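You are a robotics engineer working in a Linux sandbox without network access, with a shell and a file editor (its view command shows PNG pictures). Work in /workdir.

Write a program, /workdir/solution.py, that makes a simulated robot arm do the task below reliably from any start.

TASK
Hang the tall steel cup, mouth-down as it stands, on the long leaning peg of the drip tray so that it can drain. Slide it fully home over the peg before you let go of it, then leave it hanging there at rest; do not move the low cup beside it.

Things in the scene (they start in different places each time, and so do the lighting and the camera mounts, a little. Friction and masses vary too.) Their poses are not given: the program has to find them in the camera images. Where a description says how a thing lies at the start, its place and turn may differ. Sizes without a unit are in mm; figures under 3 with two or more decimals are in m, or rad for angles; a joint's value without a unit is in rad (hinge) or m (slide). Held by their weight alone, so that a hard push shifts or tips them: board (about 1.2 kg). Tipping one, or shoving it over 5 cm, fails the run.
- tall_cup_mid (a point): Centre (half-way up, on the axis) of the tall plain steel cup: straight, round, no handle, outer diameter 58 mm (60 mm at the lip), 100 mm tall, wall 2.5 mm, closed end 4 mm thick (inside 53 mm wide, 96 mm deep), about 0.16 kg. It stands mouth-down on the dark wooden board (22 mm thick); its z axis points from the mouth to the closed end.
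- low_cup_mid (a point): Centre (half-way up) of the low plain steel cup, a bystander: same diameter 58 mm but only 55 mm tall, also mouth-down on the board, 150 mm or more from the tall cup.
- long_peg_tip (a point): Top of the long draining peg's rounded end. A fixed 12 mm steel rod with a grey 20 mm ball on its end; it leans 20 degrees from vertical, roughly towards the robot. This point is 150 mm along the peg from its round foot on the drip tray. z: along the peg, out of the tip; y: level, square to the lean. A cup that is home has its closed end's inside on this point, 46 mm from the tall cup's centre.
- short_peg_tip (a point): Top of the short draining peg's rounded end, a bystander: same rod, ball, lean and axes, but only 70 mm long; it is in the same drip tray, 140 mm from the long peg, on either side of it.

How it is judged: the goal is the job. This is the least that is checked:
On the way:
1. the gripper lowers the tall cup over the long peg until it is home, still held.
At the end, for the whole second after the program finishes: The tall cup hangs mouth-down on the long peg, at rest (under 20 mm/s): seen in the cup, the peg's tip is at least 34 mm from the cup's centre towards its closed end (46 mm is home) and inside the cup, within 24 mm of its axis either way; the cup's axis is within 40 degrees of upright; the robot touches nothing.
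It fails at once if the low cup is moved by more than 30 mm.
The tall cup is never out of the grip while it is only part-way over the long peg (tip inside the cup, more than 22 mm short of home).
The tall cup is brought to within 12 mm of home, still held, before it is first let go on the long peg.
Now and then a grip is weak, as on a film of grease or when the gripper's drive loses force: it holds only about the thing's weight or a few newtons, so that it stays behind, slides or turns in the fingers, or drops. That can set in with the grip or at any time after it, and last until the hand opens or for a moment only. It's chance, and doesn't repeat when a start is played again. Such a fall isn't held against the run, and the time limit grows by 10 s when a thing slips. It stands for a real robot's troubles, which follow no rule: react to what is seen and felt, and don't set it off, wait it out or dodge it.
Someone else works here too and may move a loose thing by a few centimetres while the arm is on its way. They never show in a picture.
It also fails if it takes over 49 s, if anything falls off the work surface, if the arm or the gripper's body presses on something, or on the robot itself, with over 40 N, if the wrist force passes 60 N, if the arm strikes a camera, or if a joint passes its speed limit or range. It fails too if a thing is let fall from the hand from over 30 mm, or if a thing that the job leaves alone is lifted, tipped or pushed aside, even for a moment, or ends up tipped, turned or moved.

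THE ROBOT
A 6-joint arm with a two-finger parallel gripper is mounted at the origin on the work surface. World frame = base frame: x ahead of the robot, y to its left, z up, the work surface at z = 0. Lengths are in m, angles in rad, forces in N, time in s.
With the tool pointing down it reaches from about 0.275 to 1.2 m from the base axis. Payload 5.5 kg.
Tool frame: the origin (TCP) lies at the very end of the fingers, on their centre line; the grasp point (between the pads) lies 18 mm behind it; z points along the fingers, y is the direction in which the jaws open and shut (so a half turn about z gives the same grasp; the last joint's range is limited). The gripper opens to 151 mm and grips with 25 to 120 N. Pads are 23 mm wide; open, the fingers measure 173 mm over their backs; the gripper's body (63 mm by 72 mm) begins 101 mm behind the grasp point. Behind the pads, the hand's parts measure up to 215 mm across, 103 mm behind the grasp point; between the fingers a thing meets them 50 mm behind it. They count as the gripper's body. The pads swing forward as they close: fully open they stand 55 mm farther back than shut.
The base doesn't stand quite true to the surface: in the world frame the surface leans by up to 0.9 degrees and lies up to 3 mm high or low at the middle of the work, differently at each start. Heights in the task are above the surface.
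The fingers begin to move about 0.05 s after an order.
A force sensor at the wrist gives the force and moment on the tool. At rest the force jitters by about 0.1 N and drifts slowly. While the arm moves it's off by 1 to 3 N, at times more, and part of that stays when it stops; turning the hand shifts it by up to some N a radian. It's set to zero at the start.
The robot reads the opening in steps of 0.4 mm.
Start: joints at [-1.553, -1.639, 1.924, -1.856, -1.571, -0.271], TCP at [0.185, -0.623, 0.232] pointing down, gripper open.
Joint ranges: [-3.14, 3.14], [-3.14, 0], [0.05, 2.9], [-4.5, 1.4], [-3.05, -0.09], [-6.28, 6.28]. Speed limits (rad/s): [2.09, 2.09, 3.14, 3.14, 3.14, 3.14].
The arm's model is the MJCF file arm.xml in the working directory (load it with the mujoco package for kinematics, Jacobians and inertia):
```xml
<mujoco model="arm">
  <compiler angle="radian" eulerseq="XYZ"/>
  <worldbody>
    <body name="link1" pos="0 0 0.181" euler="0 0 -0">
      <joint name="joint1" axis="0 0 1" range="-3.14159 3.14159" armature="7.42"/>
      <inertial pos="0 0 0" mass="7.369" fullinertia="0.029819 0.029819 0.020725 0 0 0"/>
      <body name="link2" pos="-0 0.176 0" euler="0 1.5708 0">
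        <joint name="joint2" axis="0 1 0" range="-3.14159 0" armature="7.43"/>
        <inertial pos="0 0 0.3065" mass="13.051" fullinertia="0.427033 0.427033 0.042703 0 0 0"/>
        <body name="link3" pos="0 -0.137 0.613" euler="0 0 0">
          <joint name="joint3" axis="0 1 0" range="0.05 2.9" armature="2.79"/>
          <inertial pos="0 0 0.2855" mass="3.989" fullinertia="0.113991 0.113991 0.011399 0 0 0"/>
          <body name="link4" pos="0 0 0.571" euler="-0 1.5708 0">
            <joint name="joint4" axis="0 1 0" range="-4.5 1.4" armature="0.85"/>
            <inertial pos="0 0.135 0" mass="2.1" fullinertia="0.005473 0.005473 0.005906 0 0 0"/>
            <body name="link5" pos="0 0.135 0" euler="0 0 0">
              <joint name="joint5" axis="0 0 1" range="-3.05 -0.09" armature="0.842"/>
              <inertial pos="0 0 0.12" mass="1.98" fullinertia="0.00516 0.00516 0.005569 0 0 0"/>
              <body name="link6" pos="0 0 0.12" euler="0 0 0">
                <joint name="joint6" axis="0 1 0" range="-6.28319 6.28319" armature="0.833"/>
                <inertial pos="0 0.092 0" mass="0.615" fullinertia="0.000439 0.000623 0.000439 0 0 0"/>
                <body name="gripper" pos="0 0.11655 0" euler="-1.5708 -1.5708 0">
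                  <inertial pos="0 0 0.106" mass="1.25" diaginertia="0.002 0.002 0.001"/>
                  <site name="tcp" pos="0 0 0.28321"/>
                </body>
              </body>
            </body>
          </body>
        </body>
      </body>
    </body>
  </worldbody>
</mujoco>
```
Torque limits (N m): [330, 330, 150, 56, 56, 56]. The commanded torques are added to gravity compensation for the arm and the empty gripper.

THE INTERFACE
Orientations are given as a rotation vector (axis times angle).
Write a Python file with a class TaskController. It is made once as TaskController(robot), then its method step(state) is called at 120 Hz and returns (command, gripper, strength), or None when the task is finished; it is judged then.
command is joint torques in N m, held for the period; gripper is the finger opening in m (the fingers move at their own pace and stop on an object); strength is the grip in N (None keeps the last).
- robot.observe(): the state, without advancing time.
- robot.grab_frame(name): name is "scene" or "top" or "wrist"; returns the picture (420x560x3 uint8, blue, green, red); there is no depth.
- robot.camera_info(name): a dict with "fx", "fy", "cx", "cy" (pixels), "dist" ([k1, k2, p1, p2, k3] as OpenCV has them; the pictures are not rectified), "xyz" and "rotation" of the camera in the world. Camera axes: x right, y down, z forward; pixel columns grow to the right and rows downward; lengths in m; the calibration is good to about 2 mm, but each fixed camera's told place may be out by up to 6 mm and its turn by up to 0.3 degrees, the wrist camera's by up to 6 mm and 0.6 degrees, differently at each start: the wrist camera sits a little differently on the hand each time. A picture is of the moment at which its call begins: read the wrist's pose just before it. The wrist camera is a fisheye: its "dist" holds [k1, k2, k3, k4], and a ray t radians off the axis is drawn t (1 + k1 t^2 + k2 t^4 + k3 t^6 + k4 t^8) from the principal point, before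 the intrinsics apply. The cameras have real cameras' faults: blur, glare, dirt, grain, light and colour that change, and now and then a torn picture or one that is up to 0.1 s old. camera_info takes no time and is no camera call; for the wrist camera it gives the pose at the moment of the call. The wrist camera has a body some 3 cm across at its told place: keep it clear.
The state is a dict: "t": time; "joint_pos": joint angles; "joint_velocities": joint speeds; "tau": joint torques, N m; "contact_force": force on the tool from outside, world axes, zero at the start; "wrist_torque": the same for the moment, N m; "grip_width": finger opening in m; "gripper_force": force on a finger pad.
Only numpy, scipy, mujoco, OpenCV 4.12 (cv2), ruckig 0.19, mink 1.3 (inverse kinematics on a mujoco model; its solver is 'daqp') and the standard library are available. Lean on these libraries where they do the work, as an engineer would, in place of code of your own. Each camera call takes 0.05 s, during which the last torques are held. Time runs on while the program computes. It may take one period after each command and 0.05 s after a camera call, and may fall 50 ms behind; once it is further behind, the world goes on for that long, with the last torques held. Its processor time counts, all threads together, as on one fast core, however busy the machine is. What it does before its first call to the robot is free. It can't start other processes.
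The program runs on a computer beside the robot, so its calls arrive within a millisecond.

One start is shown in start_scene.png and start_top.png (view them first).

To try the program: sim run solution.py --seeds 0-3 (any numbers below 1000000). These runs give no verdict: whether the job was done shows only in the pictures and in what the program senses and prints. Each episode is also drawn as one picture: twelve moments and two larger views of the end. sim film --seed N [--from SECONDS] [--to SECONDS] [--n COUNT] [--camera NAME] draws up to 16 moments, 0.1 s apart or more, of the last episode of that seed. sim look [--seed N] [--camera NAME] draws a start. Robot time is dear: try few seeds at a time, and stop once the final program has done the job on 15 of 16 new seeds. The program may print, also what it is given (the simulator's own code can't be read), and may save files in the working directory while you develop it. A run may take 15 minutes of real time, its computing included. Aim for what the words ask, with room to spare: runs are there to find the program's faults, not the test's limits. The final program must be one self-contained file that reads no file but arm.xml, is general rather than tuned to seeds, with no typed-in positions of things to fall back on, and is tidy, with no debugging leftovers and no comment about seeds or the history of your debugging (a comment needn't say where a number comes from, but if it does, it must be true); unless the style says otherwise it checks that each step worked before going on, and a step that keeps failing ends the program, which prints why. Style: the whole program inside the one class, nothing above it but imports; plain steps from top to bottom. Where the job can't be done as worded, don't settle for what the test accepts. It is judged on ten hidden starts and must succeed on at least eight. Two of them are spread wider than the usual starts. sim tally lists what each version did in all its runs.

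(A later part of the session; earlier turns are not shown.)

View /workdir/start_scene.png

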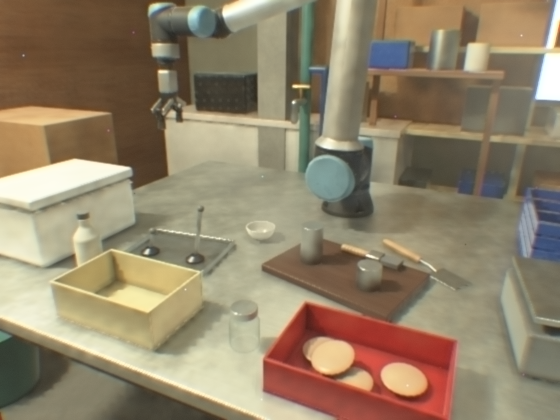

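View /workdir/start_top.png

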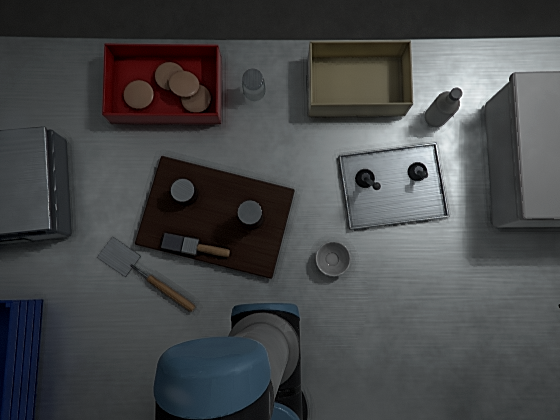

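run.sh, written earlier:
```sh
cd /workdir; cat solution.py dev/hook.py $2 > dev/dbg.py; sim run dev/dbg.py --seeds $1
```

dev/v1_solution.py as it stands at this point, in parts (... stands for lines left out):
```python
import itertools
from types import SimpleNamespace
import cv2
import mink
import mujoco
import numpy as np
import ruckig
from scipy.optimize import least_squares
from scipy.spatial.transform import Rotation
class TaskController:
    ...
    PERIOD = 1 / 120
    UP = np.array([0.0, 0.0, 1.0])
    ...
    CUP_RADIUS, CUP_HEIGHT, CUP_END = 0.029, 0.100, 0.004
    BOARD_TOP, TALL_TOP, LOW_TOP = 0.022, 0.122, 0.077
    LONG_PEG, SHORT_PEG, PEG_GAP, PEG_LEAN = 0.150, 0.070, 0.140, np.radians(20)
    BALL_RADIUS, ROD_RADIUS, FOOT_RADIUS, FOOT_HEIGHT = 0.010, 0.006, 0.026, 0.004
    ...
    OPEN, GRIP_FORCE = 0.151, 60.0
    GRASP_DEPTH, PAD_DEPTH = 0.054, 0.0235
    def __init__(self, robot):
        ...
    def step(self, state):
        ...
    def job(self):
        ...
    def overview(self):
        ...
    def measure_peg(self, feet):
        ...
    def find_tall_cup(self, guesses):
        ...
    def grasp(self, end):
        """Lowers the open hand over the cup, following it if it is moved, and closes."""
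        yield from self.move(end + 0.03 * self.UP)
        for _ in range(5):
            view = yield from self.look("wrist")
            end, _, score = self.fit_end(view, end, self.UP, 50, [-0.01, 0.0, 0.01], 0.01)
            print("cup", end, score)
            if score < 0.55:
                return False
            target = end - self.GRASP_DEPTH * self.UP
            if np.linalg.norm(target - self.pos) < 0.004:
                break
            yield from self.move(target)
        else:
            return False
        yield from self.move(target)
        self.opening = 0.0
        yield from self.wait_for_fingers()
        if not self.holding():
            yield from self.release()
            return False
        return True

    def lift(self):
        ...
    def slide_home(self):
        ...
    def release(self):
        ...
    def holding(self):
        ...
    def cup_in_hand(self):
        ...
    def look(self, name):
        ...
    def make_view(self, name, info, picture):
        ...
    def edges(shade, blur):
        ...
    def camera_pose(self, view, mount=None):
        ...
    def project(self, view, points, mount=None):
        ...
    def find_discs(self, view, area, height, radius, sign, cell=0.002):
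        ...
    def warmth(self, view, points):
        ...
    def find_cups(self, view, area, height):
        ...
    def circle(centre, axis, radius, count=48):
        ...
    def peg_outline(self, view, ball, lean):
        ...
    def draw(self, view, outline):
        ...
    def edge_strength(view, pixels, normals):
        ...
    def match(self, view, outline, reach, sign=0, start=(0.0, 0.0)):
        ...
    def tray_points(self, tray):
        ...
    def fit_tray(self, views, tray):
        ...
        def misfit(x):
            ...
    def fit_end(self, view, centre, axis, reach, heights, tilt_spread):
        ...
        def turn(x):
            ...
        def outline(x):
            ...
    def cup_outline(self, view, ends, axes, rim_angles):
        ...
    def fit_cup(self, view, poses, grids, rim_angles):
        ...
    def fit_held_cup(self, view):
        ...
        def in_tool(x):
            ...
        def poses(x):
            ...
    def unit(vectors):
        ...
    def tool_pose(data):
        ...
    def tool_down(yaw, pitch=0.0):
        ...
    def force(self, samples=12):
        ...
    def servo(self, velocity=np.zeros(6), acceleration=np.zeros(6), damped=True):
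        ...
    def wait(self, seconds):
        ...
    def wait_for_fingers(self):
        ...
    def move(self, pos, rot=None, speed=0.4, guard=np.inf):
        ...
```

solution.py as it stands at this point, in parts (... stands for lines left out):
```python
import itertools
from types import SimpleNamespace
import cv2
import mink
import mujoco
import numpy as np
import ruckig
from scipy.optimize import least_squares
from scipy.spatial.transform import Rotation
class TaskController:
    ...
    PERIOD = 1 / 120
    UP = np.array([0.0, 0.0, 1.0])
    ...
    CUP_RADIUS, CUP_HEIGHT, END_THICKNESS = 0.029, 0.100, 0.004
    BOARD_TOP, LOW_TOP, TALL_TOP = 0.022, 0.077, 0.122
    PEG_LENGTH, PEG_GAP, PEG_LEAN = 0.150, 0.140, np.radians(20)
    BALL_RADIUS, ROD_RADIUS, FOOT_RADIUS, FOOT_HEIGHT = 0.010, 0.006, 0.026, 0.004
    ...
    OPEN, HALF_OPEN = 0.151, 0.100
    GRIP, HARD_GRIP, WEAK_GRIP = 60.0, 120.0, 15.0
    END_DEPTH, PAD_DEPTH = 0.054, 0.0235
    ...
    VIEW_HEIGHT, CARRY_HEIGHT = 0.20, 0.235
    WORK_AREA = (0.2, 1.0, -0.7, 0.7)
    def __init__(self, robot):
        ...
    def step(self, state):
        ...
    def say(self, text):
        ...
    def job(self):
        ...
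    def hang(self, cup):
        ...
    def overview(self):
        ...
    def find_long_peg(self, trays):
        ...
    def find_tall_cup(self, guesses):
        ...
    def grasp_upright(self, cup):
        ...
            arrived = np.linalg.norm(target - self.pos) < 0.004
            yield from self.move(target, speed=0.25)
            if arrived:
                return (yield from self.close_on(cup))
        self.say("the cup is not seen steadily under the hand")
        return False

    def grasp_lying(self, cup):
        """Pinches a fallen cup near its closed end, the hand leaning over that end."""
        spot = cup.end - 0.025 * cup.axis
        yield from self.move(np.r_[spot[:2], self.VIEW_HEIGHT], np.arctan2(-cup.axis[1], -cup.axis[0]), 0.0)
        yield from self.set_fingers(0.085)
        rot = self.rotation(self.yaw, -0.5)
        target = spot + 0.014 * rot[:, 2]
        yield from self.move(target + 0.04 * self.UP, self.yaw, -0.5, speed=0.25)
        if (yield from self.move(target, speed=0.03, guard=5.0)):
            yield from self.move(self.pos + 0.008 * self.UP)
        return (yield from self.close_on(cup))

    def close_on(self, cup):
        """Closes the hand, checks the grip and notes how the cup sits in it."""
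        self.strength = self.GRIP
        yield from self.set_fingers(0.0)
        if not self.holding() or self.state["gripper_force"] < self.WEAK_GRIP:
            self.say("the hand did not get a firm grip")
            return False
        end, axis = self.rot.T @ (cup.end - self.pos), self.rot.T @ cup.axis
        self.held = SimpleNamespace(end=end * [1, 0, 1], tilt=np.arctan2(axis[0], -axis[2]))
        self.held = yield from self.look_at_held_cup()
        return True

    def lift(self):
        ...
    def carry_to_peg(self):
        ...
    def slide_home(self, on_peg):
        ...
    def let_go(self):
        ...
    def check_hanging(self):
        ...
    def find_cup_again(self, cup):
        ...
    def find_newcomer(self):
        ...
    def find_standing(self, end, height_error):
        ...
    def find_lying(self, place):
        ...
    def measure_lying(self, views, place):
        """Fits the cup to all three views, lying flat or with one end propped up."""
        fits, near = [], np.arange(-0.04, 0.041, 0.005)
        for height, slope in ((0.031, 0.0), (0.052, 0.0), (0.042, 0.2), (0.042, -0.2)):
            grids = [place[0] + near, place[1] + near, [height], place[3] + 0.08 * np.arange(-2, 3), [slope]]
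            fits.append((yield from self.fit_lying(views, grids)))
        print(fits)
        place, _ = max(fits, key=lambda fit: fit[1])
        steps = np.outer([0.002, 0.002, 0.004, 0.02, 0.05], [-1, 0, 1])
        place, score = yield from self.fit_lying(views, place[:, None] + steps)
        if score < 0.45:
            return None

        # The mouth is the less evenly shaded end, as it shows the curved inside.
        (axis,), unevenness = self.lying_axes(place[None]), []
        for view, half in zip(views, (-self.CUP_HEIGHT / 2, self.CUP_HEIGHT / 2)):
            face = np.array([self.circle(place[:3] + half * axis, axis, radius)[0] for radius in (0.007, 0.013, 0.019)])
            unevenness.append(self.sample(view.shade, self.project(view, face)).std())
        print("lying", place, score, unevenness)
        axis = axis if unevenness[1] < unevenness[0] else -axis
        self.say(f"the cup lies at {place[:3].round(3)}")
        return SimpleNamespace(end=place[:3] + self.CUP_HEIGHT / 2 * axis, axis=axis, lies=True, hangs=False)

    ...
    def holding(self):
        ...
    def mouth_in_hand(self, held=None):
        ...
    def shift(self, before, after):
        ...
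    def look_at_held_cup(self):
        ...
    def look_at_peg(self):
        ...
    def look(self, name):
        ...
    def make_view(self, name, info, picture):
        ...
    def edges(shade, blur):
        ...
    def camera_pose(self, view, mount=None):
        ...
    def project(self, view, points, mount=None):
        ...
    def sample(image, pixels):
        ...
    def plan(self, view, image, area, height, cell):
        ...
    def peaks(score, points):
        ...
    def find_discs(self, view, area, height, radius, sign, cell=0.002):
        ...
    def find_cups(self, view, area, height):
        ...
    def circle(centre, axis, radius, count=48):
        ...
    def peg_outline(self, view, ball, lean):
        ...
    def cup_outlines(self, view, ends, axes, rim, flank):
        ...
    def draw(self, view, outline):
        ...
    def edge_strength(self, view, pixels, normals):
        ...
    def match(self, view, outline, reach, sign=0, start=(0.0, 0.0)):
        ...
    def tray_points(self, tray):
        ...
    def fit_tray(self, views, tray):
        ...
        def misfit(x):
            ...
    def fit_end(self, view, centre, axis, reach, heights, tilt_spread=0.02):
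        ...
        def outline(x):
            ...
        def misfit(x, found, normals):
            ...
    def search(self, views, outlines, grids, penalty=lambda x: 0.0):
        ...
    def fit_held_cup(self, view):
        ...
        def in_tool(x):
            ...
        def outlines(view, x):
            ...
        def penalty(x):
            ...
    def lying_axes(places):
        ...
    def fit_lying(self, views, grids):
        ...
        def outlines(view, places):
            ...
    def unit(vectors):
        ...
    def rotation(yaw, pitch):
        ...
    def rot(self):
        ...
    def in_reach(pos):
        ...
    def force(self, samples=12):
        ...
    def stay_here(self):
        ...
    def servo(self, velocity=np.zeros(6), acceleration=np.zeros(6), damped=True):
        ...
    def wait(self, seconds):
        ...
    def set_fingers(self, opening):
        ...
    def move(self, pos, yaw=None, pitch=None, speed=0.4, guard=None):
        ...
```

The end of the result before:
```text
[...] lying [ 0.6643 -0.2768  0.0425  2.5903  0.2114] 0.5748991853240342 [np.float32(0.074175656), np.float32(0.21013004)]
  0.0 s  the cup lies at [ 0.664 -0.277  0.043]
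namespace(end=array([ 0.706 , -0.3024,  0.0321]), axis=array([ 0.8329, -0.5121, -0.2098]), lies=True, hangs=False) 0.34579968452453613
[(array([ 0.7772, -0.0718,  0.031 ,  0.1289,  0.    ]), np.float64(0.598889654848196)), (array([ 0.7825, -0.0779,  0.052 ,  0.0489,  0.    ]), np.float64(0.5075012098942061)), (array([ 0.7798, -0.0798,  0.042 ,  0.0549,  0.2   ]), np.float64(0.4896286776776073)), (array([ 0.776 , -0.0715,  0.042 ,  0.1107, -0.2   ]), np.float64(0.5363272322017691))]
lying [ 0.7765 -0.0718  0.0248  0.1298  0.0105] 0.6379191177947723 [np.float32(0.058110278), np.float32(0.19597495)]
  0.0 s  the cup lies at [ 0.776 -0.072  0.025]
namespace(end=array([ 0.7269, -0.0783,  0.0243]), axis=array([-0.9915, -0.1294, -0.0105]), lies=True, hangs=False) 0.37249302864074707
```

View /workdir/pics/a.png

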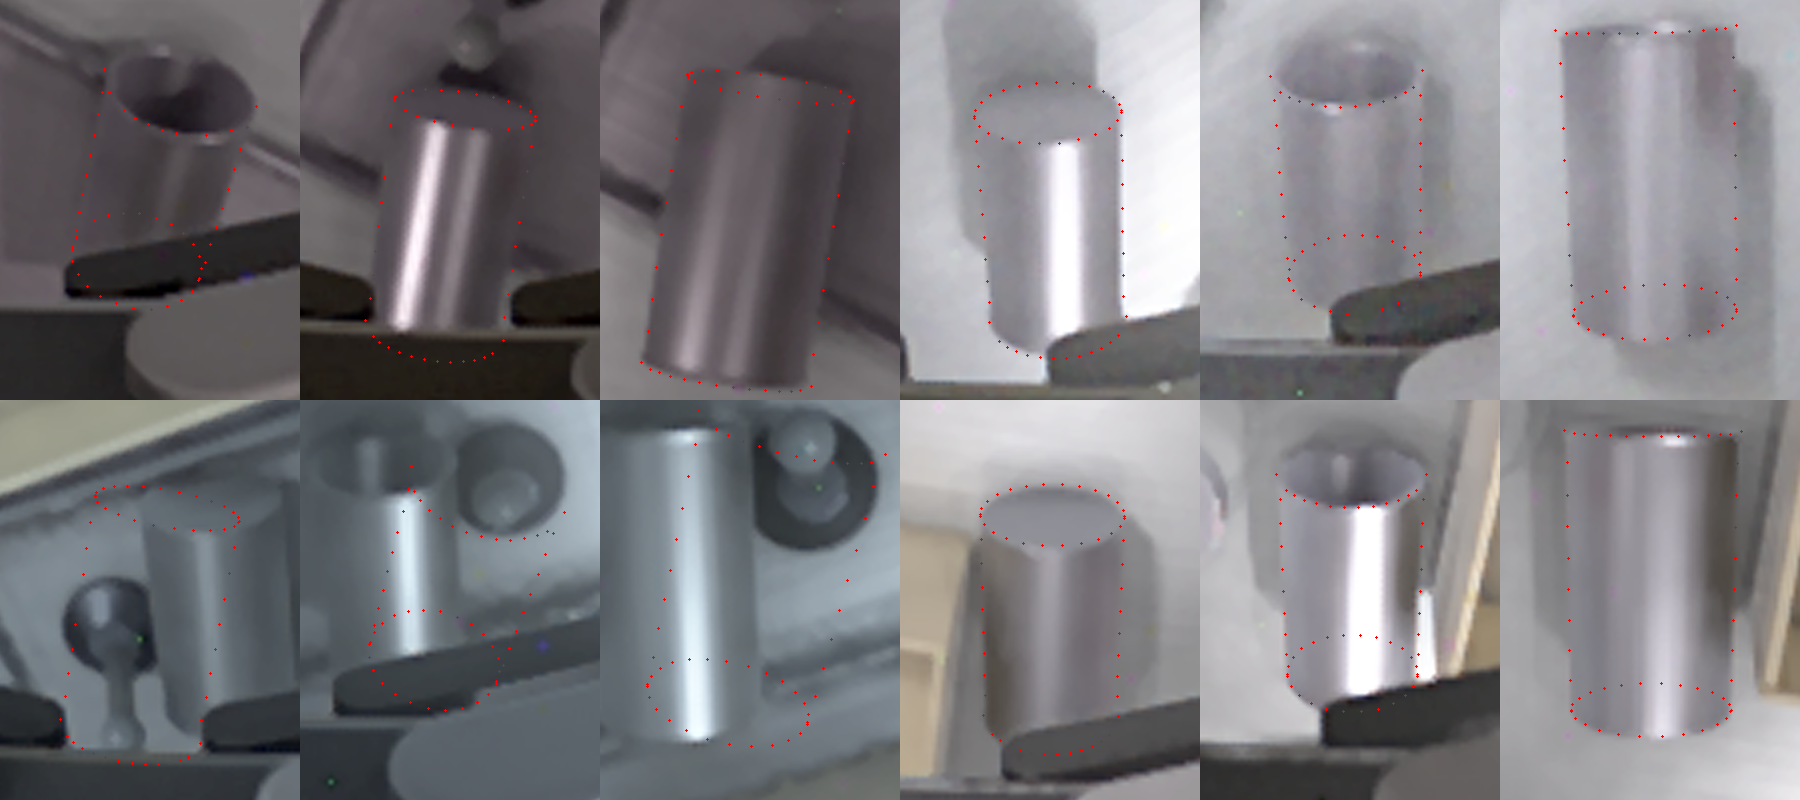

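```bash
cd /workdir; python - <<'E'
s=open('solution.py').read()
def rep(a,b):
    global s
    assert a in s,a
    s=s.replace(a,b)
i=s.index('    def grasp_lying');j=s.index('    def close_on')
s=s[:i]+'''    def grasp_lying(self, cup):
        """Pinches a fallen cup near its closed end, the hand leaning over that end as far as the base allows."""
        spot, yaw = cup.end - 0.025 * cup.axis, np.arctan2(-cup.axis[1], -cup.axis[0])
        pitch = -0.5 if np.hypot(*(spot + 0.2 * cup.axis)[:2]) > 0.28 else -0.25
        target = spot + 0.012 * self.rotation(yaw, pitch)[:, 2]
        self.opening = 0.085
        yield from self.move(np.r_[target[:2], self.VIEW_HEIGHT - 0.03], yaw, pitch)
        yield from self.wait(0.1)
        if (yield from self.move(target, speed=0.05, guard=6.0)):
            blocked = self.pos[2] > target[2] + 0.008
            yield from self.move(self.pos + (0.05 if blocked else 0.007) * self.UP, speed=0.1)
            if blocked:
                raise RuntimeError("something is in the way of the fallen cup")
        return (yield from self.close_on(cup))

'''+s[j:]
rep('''        if score < 0.45:
            return None

        # The mouth''','''        if score < 0.55:
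            return None

        # The mouth''')
rep("        print(fits)\n","")
open('solution.py','w').write(s)
E
sh dev/run.sh 3-6 dev/drop.py | grep -v "peg \[\|\[(0\."
```

```text
seed 3: ran (47.14 s, 0.17 s of it while the program computed)
  peaks (forces smoothed over 0.04 s; joint_speed as a share of its limit): {'wrist_N': 21.27, 'joint_speed': 0.69}
  printed:
    tray [0.386  0.7429] [-0.0012 -0.0005 -0.0004  0.001   0.005   0.0023  0.4814 -0.2807  0.0038  0.0886] 0
      5.3 s  long peg's tip at [ 0.424 -0.216  0.145]
      7.5 s  tall cup's end at [0.658 0.154 0.123]
    held 10.5917 [ 0.0008 -0.     -0.0549] -0.023730437500000003 0.7570435125320519 0.05609 64.43894729319709
    held 11.2917 [ 0.0004 -0.0004 -0.0542] -0.008960875 0.7513933851523498 0.05609 63.36008519896495
    held 12.5 [ 0.0004 -0.0003 -0.0549] -0.008960875 0.771200271412137 0.05609 63.34909676464122
    held 14.4333 [ 0.0018 -0.0016 -0.0182] -0.13090918750000002 0.4346293779395495 0.0 0.0
     14.4 s  the cup slipped out of the hand
    lying [ 0.605  -0.239   0.0295  2.6746  0.0197] 0.6788064392880139 [np.float32(0.051623847), np.float32(0.20652577)]
     27.6 s  the cup lies at [ 0.605 -0.239  0.029]
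    held 32.525 [-0.0227  0.0001 -0.0255] -1.0525912017948964 0.6325497231572731 0.05609 63.77093951072311
    held 33.225 [-0.0224  0.0011 -0.0249] -1.0366570142948963 0.689762085621569 0.05609 63.739047199924244
    held 34.6333 [-0.0224  0.0001 -0.0255] -1.0302515767948963 0.7979601299306687 0.05609 63.735953387076734
    held 38.075 [-0.0225 -0.0004 -0.0254] -1.0366570142948963 0.7067527252429345 0.05609 63.774055993999355
     42.4 s  home, felt 2 mm past the expected place
     45.8 s  done: the cup hangs on the long peg
    TAG 613322
seed 4: ran (41.67 s, 0.12 s of it while the program computed)
  peaks (forces smoothed over 0.04 s; joint_speed as a share of its limit): {'wrist_N': 12.49, 'joint_speed': 0.69}
  printed:
    tray [0.3345 0.8134] [-0.0015  0.0032  0.0004  0.0108  0.0052  0.0022  0.5433 -0.1683  0.0033  0.293 ] 0
      5.6 s  long peg's tip at [ 0.474 -0.116  0.144]
      7.7 s  tall cup's end at [0.602 0.094 0.115]
    held 10.7833 [ 0.0008 -0.0007 -0.0549] -0.023730437500000003 0.7935190585926496 0.0568 64.20785082265866
    held 11.4833 [-0.0002 -0.0004 -0.0537] -0.056989625 0.7728650257637184 0.0568 63.42973888864435
    held 12.725 [ 0.0008  0.0002 -0.055 ] -0.0029238124999999976 0.6740088391668259 0.0568 63.423367426039476
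    held 14.2333 [ 0.0027 -0.0012 -0.0174] -0.196193375 0.37432658672255087 0.0 0.0
     14.2 s  the cup slipped out of the hand
     40.4 s  giving up: the fallen cup cannot be found
    TAG 626578
seed 5: ran (32.04 s, 0.12 s of it while the program computed)
  peaks (forces smoothed over 0.04 s; joint_speed as a share of its limit): {'wrist_N': 16.73, 'joint_speed': 0.47}
  printed:
    tray [0.7704 0.403 ] [-0.0022  0.0072 -0.0007  0.0072  0.0002  0.0005  0.5299 -0.3625  0.0014 -0.5016] 0
      5.3 s  long peg's tip at [ 0.451 -0.399  0.142]
      7.4 s  tall cup's end at [0.546 0.092 0.121]
    held 10.4667 [ 0.0003 -0.0001 -0.0532] -0.021175000000000006 0.7656267868814133 0.05609 64.13972963227707
    held 11.1667 [ 0.0004 -0.0005 -0.0545] 0.0 0.7940175888878068 0.05609 63.22401693794461
    held 12.3833 [ 0.0002 -0.0002 -0.0535] -0.006405437500000002 0.8194088301251207 0.05609 63.23939626476658
    held 14.4417 [-0.0074  0.003  -0.0497] -0.30897125000000003 0.35448423572375254 0.0 0.0
     14.4 s  the cup slipped out of the hand
    lying [ 0.4581 -0.2925  0.0306  1.0714  0.0583] 0.672102273130077 [np.float32(0.03206747), np.float32(0.32423615)]
     26.5 s  the cup lies at [ 0.458 -0.293  0.031]
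     30.7 s  giving up: something is in the way of the fallen cup
    TAG 609200
seed 6: stopped at 49.00 s: out of time (49.0 s, 0.16 s of it while the program computed)
  peaks (forces smoothed over 0.04 s; joint_speed as a share of its limit): {'wrist_N': 11.48, 'joint_speed': 0.56}
  printed:
    tray [0.7947 0.3522] [-0.0031  0.0033  0.0042  0.0164  0.0038  0.0022  0.5176 -0.238   0.0066  0.4988] 0
      5.4 s  long peg's tip at [ 0.506 -0.324  0.148]
      7.8 s  tall cup's end at [0.507 0.332 0.123]
    held 11.0167 [-0.0002 -0.0007 -0.0529] -0.0052408125000000015 0.7154611830322941 0.05538 64.93992163566872
    held 11.7167 [-0.0008 -0.0002 -0.052 ] -0.026415812500000007 0.6678201430670319 0.05538 63.84782242588699
    held 12.925 [-0.0003 -0.0007 -0.0527] -0.010481625000000001 0.6588518898380619 0.05538 63.84499174542725
    held 15.4083 [ 0.0016 -0.0028 -0.0253] 0.40951837500000005 0.36457976022525684 0.0 0.0
     15.4 s  the cup slipped out of the hand
    lying [ 0.727   0.0473  0.0266  2.8922 -0.0339] 0.5588903051554704 [np.float32(0.12358073), np.float32(0.032864235)]
     30.0 s  the cup lies at [0.727 0.047 0.027]
    held 36.8417 [-0.0236  0.0015 -0.0269] -1.0622583267948968 0.5204718092546995 0.056445 63.16075674876629
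    held 37.5417 [-0.0242  0.002  -0.0276] -1.047488764294897 0.5969188515889393 0.056445 62.992072647612076
    held 38.9667 [-0.0237  0.0016 -0.0279] -1.0422479517948968 0.777081650994362 0.056445 62.99476969936222
    held 41.9333 [-0.0235  0.0016 -0.0275] -1.0365692017948969 0.8263710318007861 0.056445 63.02456203717156
     46.1 s  home, felt -1 mm past the expected place
seed 3 drawn, picture: /workdir/pics/film_46_3.png
seed 4 drawn, picture: /workdir/pics/film_46_4.png
seed 5 drawn, picture: /workdir/pics/film_46_5.png
seed 6 drawn, picture: /workdir/pics/film_46_6.png
4 run
```

View /workdir/pics/film_46_3.png

View /workdir/pics/film_46_4.png

View /workdir/pics/film_46_5.png

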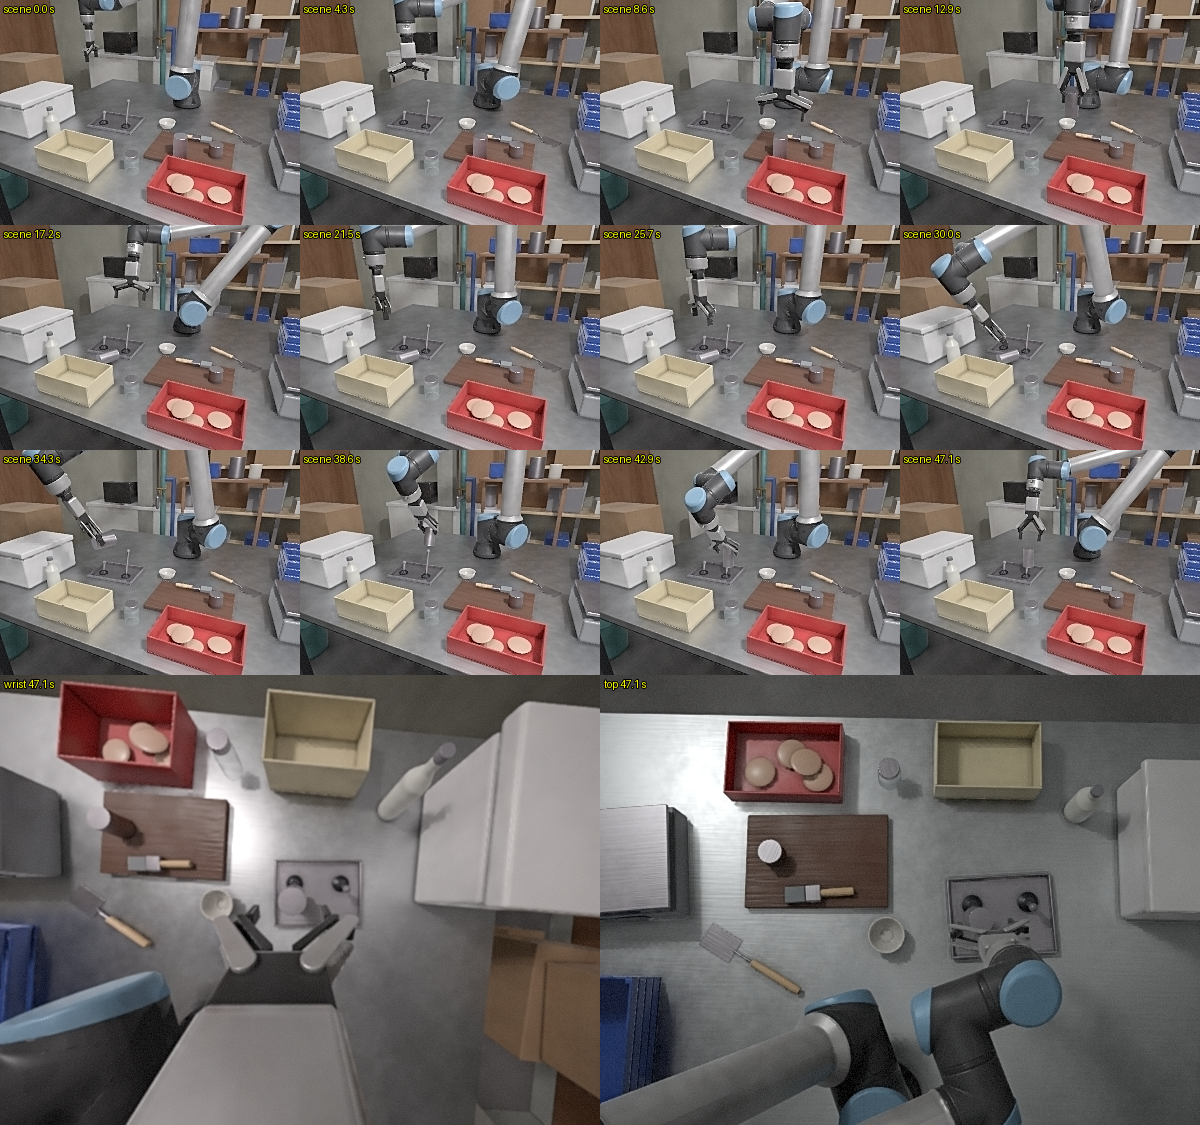

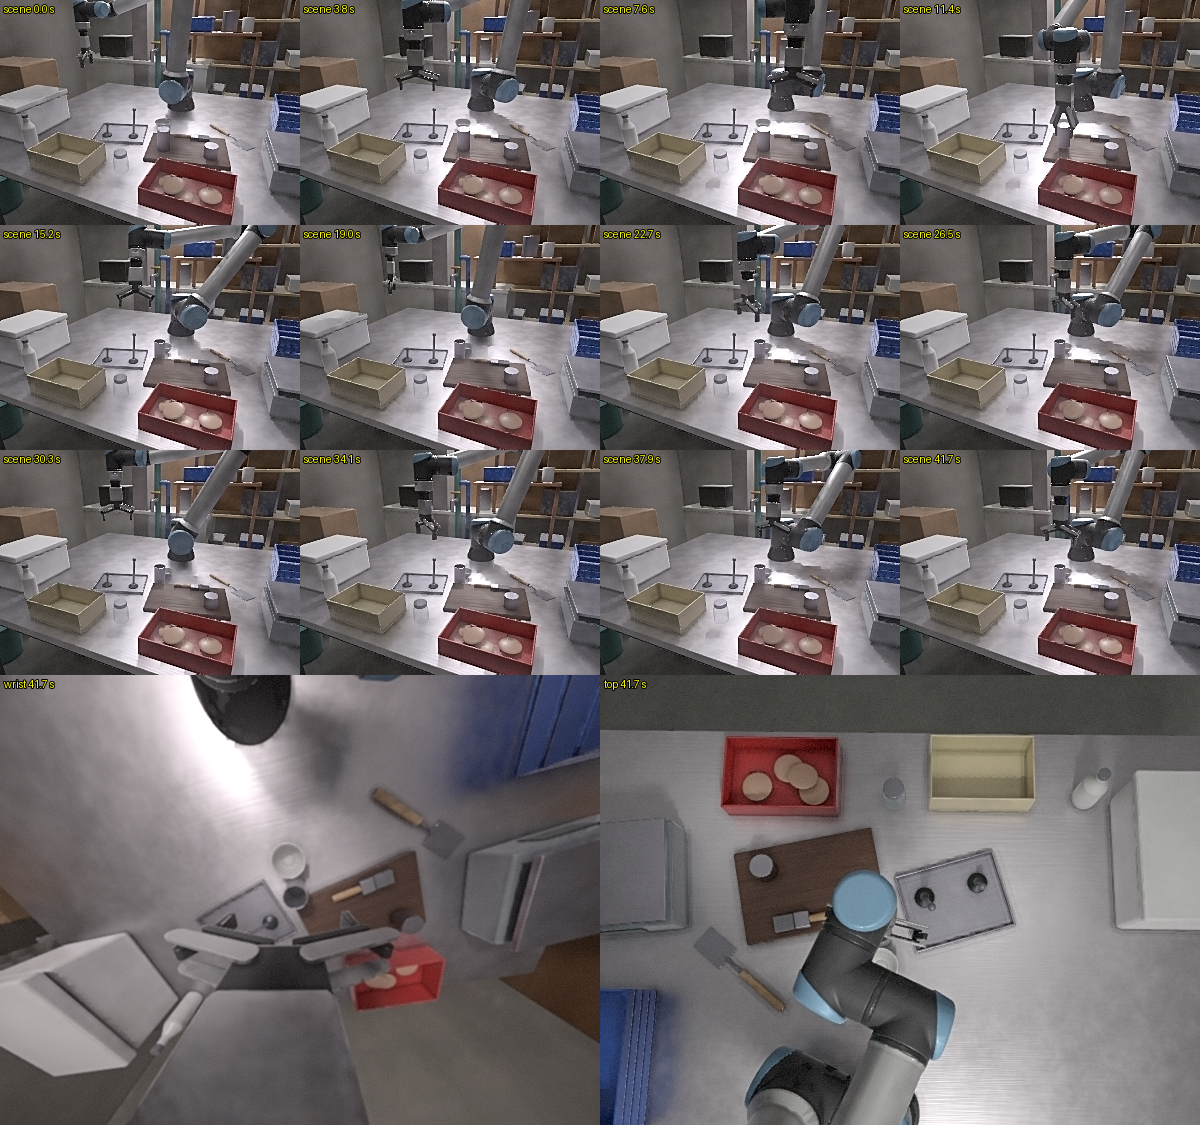

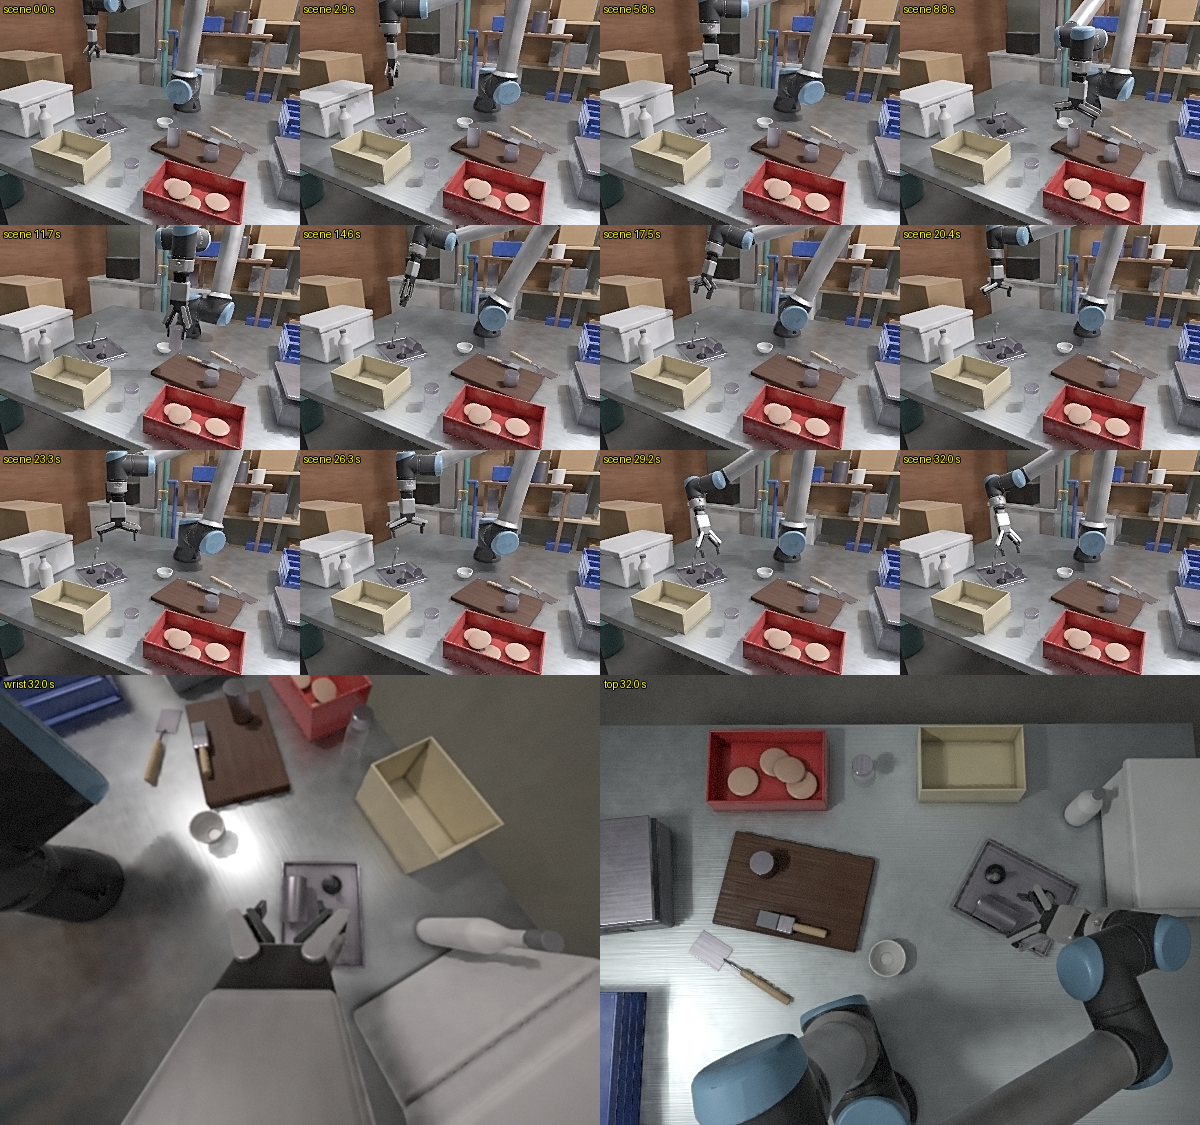

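```bash
cd /workdir; cat > dev/f_slide.py <<'E'
Hook=TaskController
class TaskController(Hook):
    def carry_to_peg(s):
        if not hasattr(s,'t_drop'): s.t_drop=s.state['t']+1.2
        return (yield from Hook.carry_to_peg(s))
    def find_tall_cup(s,g):
        c=yield from Hook.find_tall_cup(s,g); c.end=c.end+[0.028,-0.028,0]; return c
    def step(s,st):
        r=Hook.step(s,st)
        if r is not None and 0<st['t']-getattr(s,'t_drop',99)<0.065: r=(r[0],0.059,r[2])
        return r
E
cat > dev/f_peg.py <<'E'
Hook=TaskController
class TaskController(Hook):
    def slide_home(s,o):
        if not hasattr(s,'t_drop'): s.t_drop=s.state['t']+1.3+0.8*((s.tip[0]*1e4)%1)
        return (yield from Hook.slide_home(s,o))
    def step(s,st):
        r=Hook.step(s,st)
        if r is not None and 0<st['t']-getattr(s,'t_drop',99)<0.25: r=(r[0],0.061,r[2])
        return r
E
sh dev/run.sh 16-17 dev/f_slide.py; sh dev/run.sh 18-19 dev/f_peg.py
```

```text
seed 16: ran (23.17 s, 0.11 s of it while the program computed)
  peaks (forces smoothed over 0.04 s; joint_speed as a share of its limit): {'wrist_N': 15.41, 'joint_speed': 0.47}
  printed:
    tray [0.3954 0.6693] [-0.0005 -0.0019  0.0035  0.01    0.0018  0.0009  0.53   -0.3351  0.0081 -0.3123] 0
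      5.3 s  long peg's tip at [ 0.503 -0.253  0.149]
      7.5 s  tall cup's end at [0.553 0.286 0.118]
    held 10.5583 [ 0.0002 -0.0001 -0.0529] -0.0052408125000000015 0.7343336135590393 0.05609 64.32762357362492
    held 11.2583 [ 0.0002 -0.0002 -0.0533] -0.0052408125000000015 0.6601295507970258 0.05609 63.249018182418126
    held 12.4833 [-0.0003 -0.001  -0.0528] -0.011646250000000004 0.631553607129902 0.05609 63.25596443460938
    held 14.625 [-0.0041 -0.0006 -0.0419] -0.011646250000000004 0.6115620916911257 0.055735 63.9057839906917
     15.0 s  the cup has shifted in the fingers: gripping harder and allowing for it
    held 15.2917 [-0.0047 -0.0007 -0.0402] -0.0052408125000000015 0.6538574551280308 0.05467 128.10076346855567
     19.5 s  home, felt 5 mm past the expected place
    peg [ 0.5045 -0.2539  0.1472] 0.718270812808949 0.29661894006863493
    peg [ 0.5045 -0.2538  0.1472] 0.7205786585878503 0.2671417312006897
     21.9 s  done: the cup hangs on the long peg
    TAG 619898
seed 17: ran (22.84 s, 0.11 s of it while the program computed)
  peaks (forces smoothed over 0.04 s; joint_speed as a share of its limit): {'wrist_N': 17.1, 'joint_speed': 0.49}
  printed:
    tray [0.777  0.4136] [-0.0006  0.0061  0.0041  0.0097 -0.     -0.0002  0.5845 -0.2364  0.0058 -0.1829] 0
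      5.5 s  long peg's tip at [ 0.521 -0.296  0.147]
      7.5 s  tall cup's end at [0.508 0.11  0.123]
    held 10.6917 [-0.0002 -0.0018 -0.053 ] -0.0052408125000000015 0.7786324509291936 0.0568 63.880188340688164
    held 11.3917 [ 0.     -0.0014 -0.0521] 0.0011646250000000007 0.792209676314469 0.0568 63.38847783092078
    held 12.6 [-0.0005 -0.0011 -0.0523] -0.016160374999999998 0.704420262408112 0.0568 63.39579358189326
    held 14.4083 [-0.0006 -0.0016 -0.0516] -0.009754937499999995 0.6676598049059879 0.0568 64.42667544112648
     19.1 s  home, felt 7 mm past the expected place
    peg [ 0.5243 -0.2974  0.1411] 0.6624280416480577 0.26381762266707753
    peg [ 0.5243 -0.2975  0.1414] 0.6610452021658106 0.28039690159914277
     21.5 s  done: the cup hangs on the long peg
    TAG 634124
seed 16 drawn, picture: /workdir/pics/film_48_16.png
seed 17 drawn, picture: /workdir/pics/film_48_17.png
2 run
seed 18: ran (35.35 s, 0.13 s of it while the program computed)
  peaks (forces smoothed over 0.04 s; joint_speed as a share of its limit): {'wrist_N': 15.64, 'joint_speed': 0.48}
  printed:
    tray [0.7132 0.3546] [-0.0017 -0.0029  0.004   0.0054  0.0006  0.001   0.5866 -0.2635  0.0091 -0.1967] 0
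      5.5 s  long peg's tip at [ 0.523 -0.322  0.15 ]
      7.6 s  tall cup's end at [0.538 0.26  0.123]
    held 10.7167 [-0.0024 -0.0002 -0.0488] 0.06359456250000001 0.595002597703068 0.057155000000000004 64.46917766374025
    held 11.4167 [-0.0058 -0.0007 -0.0357] 0.11554287500000002 0.6006065651827739 0.057155000000000004 66.65275312294852
     11.4 s  weak grip, the cup slid 13 mm: setting it back
     14.2 s  the cup stands with its end at [0.536 0.26  0.119]
    held 17.1917 [ 0.     -0.0008 -0.0533] 0.0 0.6036067300028848 0.057155000000000004 64.41012191553767
    held 17.8917 [-0.0006 -0.0012 -0.0523] -0.0225658125 0.6265568060891886 0.057155000000000004 63.50162485221972
    held 19.1083 [-0.0006 -0.0007 -0.0516] -0.0342120625 0.7430946568572152 0.057155000000000004 63.52707256981262
    held 21.3333 [-0.0001 -0.0006 -0.0524] -0.02897125 0.769946075499719 0.057155000000000004 63.511312886820406
     23.5 s  the cup slipped out of the hand over the peg
    peg [ 0.5112 -0.3207  0.1648] 0.5662383444519578 0.39819074739138194
     25.4 s  the cup is on the peg: taking it again to slide it home
     27.2 s  the cup is not seen steadily under the hand
    peg [ 0.5112 -0.3209  0.1659] 0.5628844027092028 0.3943796677360099
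     28.3 s  the cup is on the peg: taking it again to slide it home
     30.1 s  the cup is not seen steadily under the hand
    peg [ 0.5112 -0.3208  0.1654] 0.5652455816456788 0.39589136005209435
     31.2 s  the cup is on the peg: taking it again to slide it home
     33.0 s  the cup is not seen steadily under the hand
    peg [ 0.5114 -0.3209  0.1664] 0.569112663470397 0.39019421345772637
     34.0 s  the cup is on the peg: taking it again to slide it home
     34.0 s  giving up: five tries to hang the cup failed
    TAG 599678
seed 19: ran (36.16 s, 0.19 s of it while the program computed)
  peaks (forces smoothed over 0.04 s; joint_speed as a share of its limit): {'wrist_N': 12.82, 'joint_speed': 0.47}
  printed:
    tray [0.3823 0.7038] [ 0.0015 -0.0019 -0.0006 -0.0033  0.0031  0.0007  0.6121 -0.3564  0.0041 -0.3852] 0
      5.4 s  long peg's tip at [ 0.591 -0.272  0.145]
      7.4 s  tall cup's end at [0.57  0.169 0.121]
    held 10.4667 [ 0.     -0.0003 -0.0531] -0.021175000000000006 0.70926160488959 0.05538 64.89406046677573
    held 11.1667 [-0.0001 -0.0005 -0.0539] -0.026415812500000007 0.6576015235170254 0.05538 63.7205572539915
    held 12.3833 [ 0.0003 -0.0007 -0.0545] -0.010481625000000001 0.718951902628348 0.05538 63.71301533578304
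    held 14.275 [-0.0002 -0.0017 -0.0538] -0.015722437500000002 0.6660417391178077 0.05538 63.68192829923274
     15.9 s  the cup slipped out of the hand over the peg
    peg [ 0.5798 -0.2685  0.1425] 0.6800013776389789 0.49876329881201065
     17.5 s  the cup is on the peg: taking it again to slide it home
     20.3 s  the cup is not seen steadily under the hand
    peg [ 0.5691 -0.2623  0.1418] 0.6004015297726324 0.4328857047020337
     22.0 s  the cup is on the peg: taking it again to slide it home
     24.4 s  the cup is not seen steadily under the hand
    peg [ 0.5798 -0.2686  0.1431] 0.6844111637752315 0.501550182112969
     26.1 s  the cup is on the peg: taking it again to slide it home
     29.0 s  the cup is not seen steadily under the hand
    peg [ 0.5801 -0.2685  0.1434] 0.6919552266549284 0.4811323562691625
     30.7 s  the cup is on the peg: taking it again to slide it home
     33.1 s  the cup is not seen steadily under the hand
    peg [ 0.5692 -0.2622  0.1396] 0.5997897417944251 0.4368649368199685
     34.8 s  the cup is on the peg: taking it again to slide it home
     34.8 s  giving up: five tries to hang the cup failed
    TAG 615463
seed 18 drawn, picture: /workdir/pics/film_50_18.png
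seed 19 drawn, picture: /workdir/pics/film_50_19.png
2 run
```

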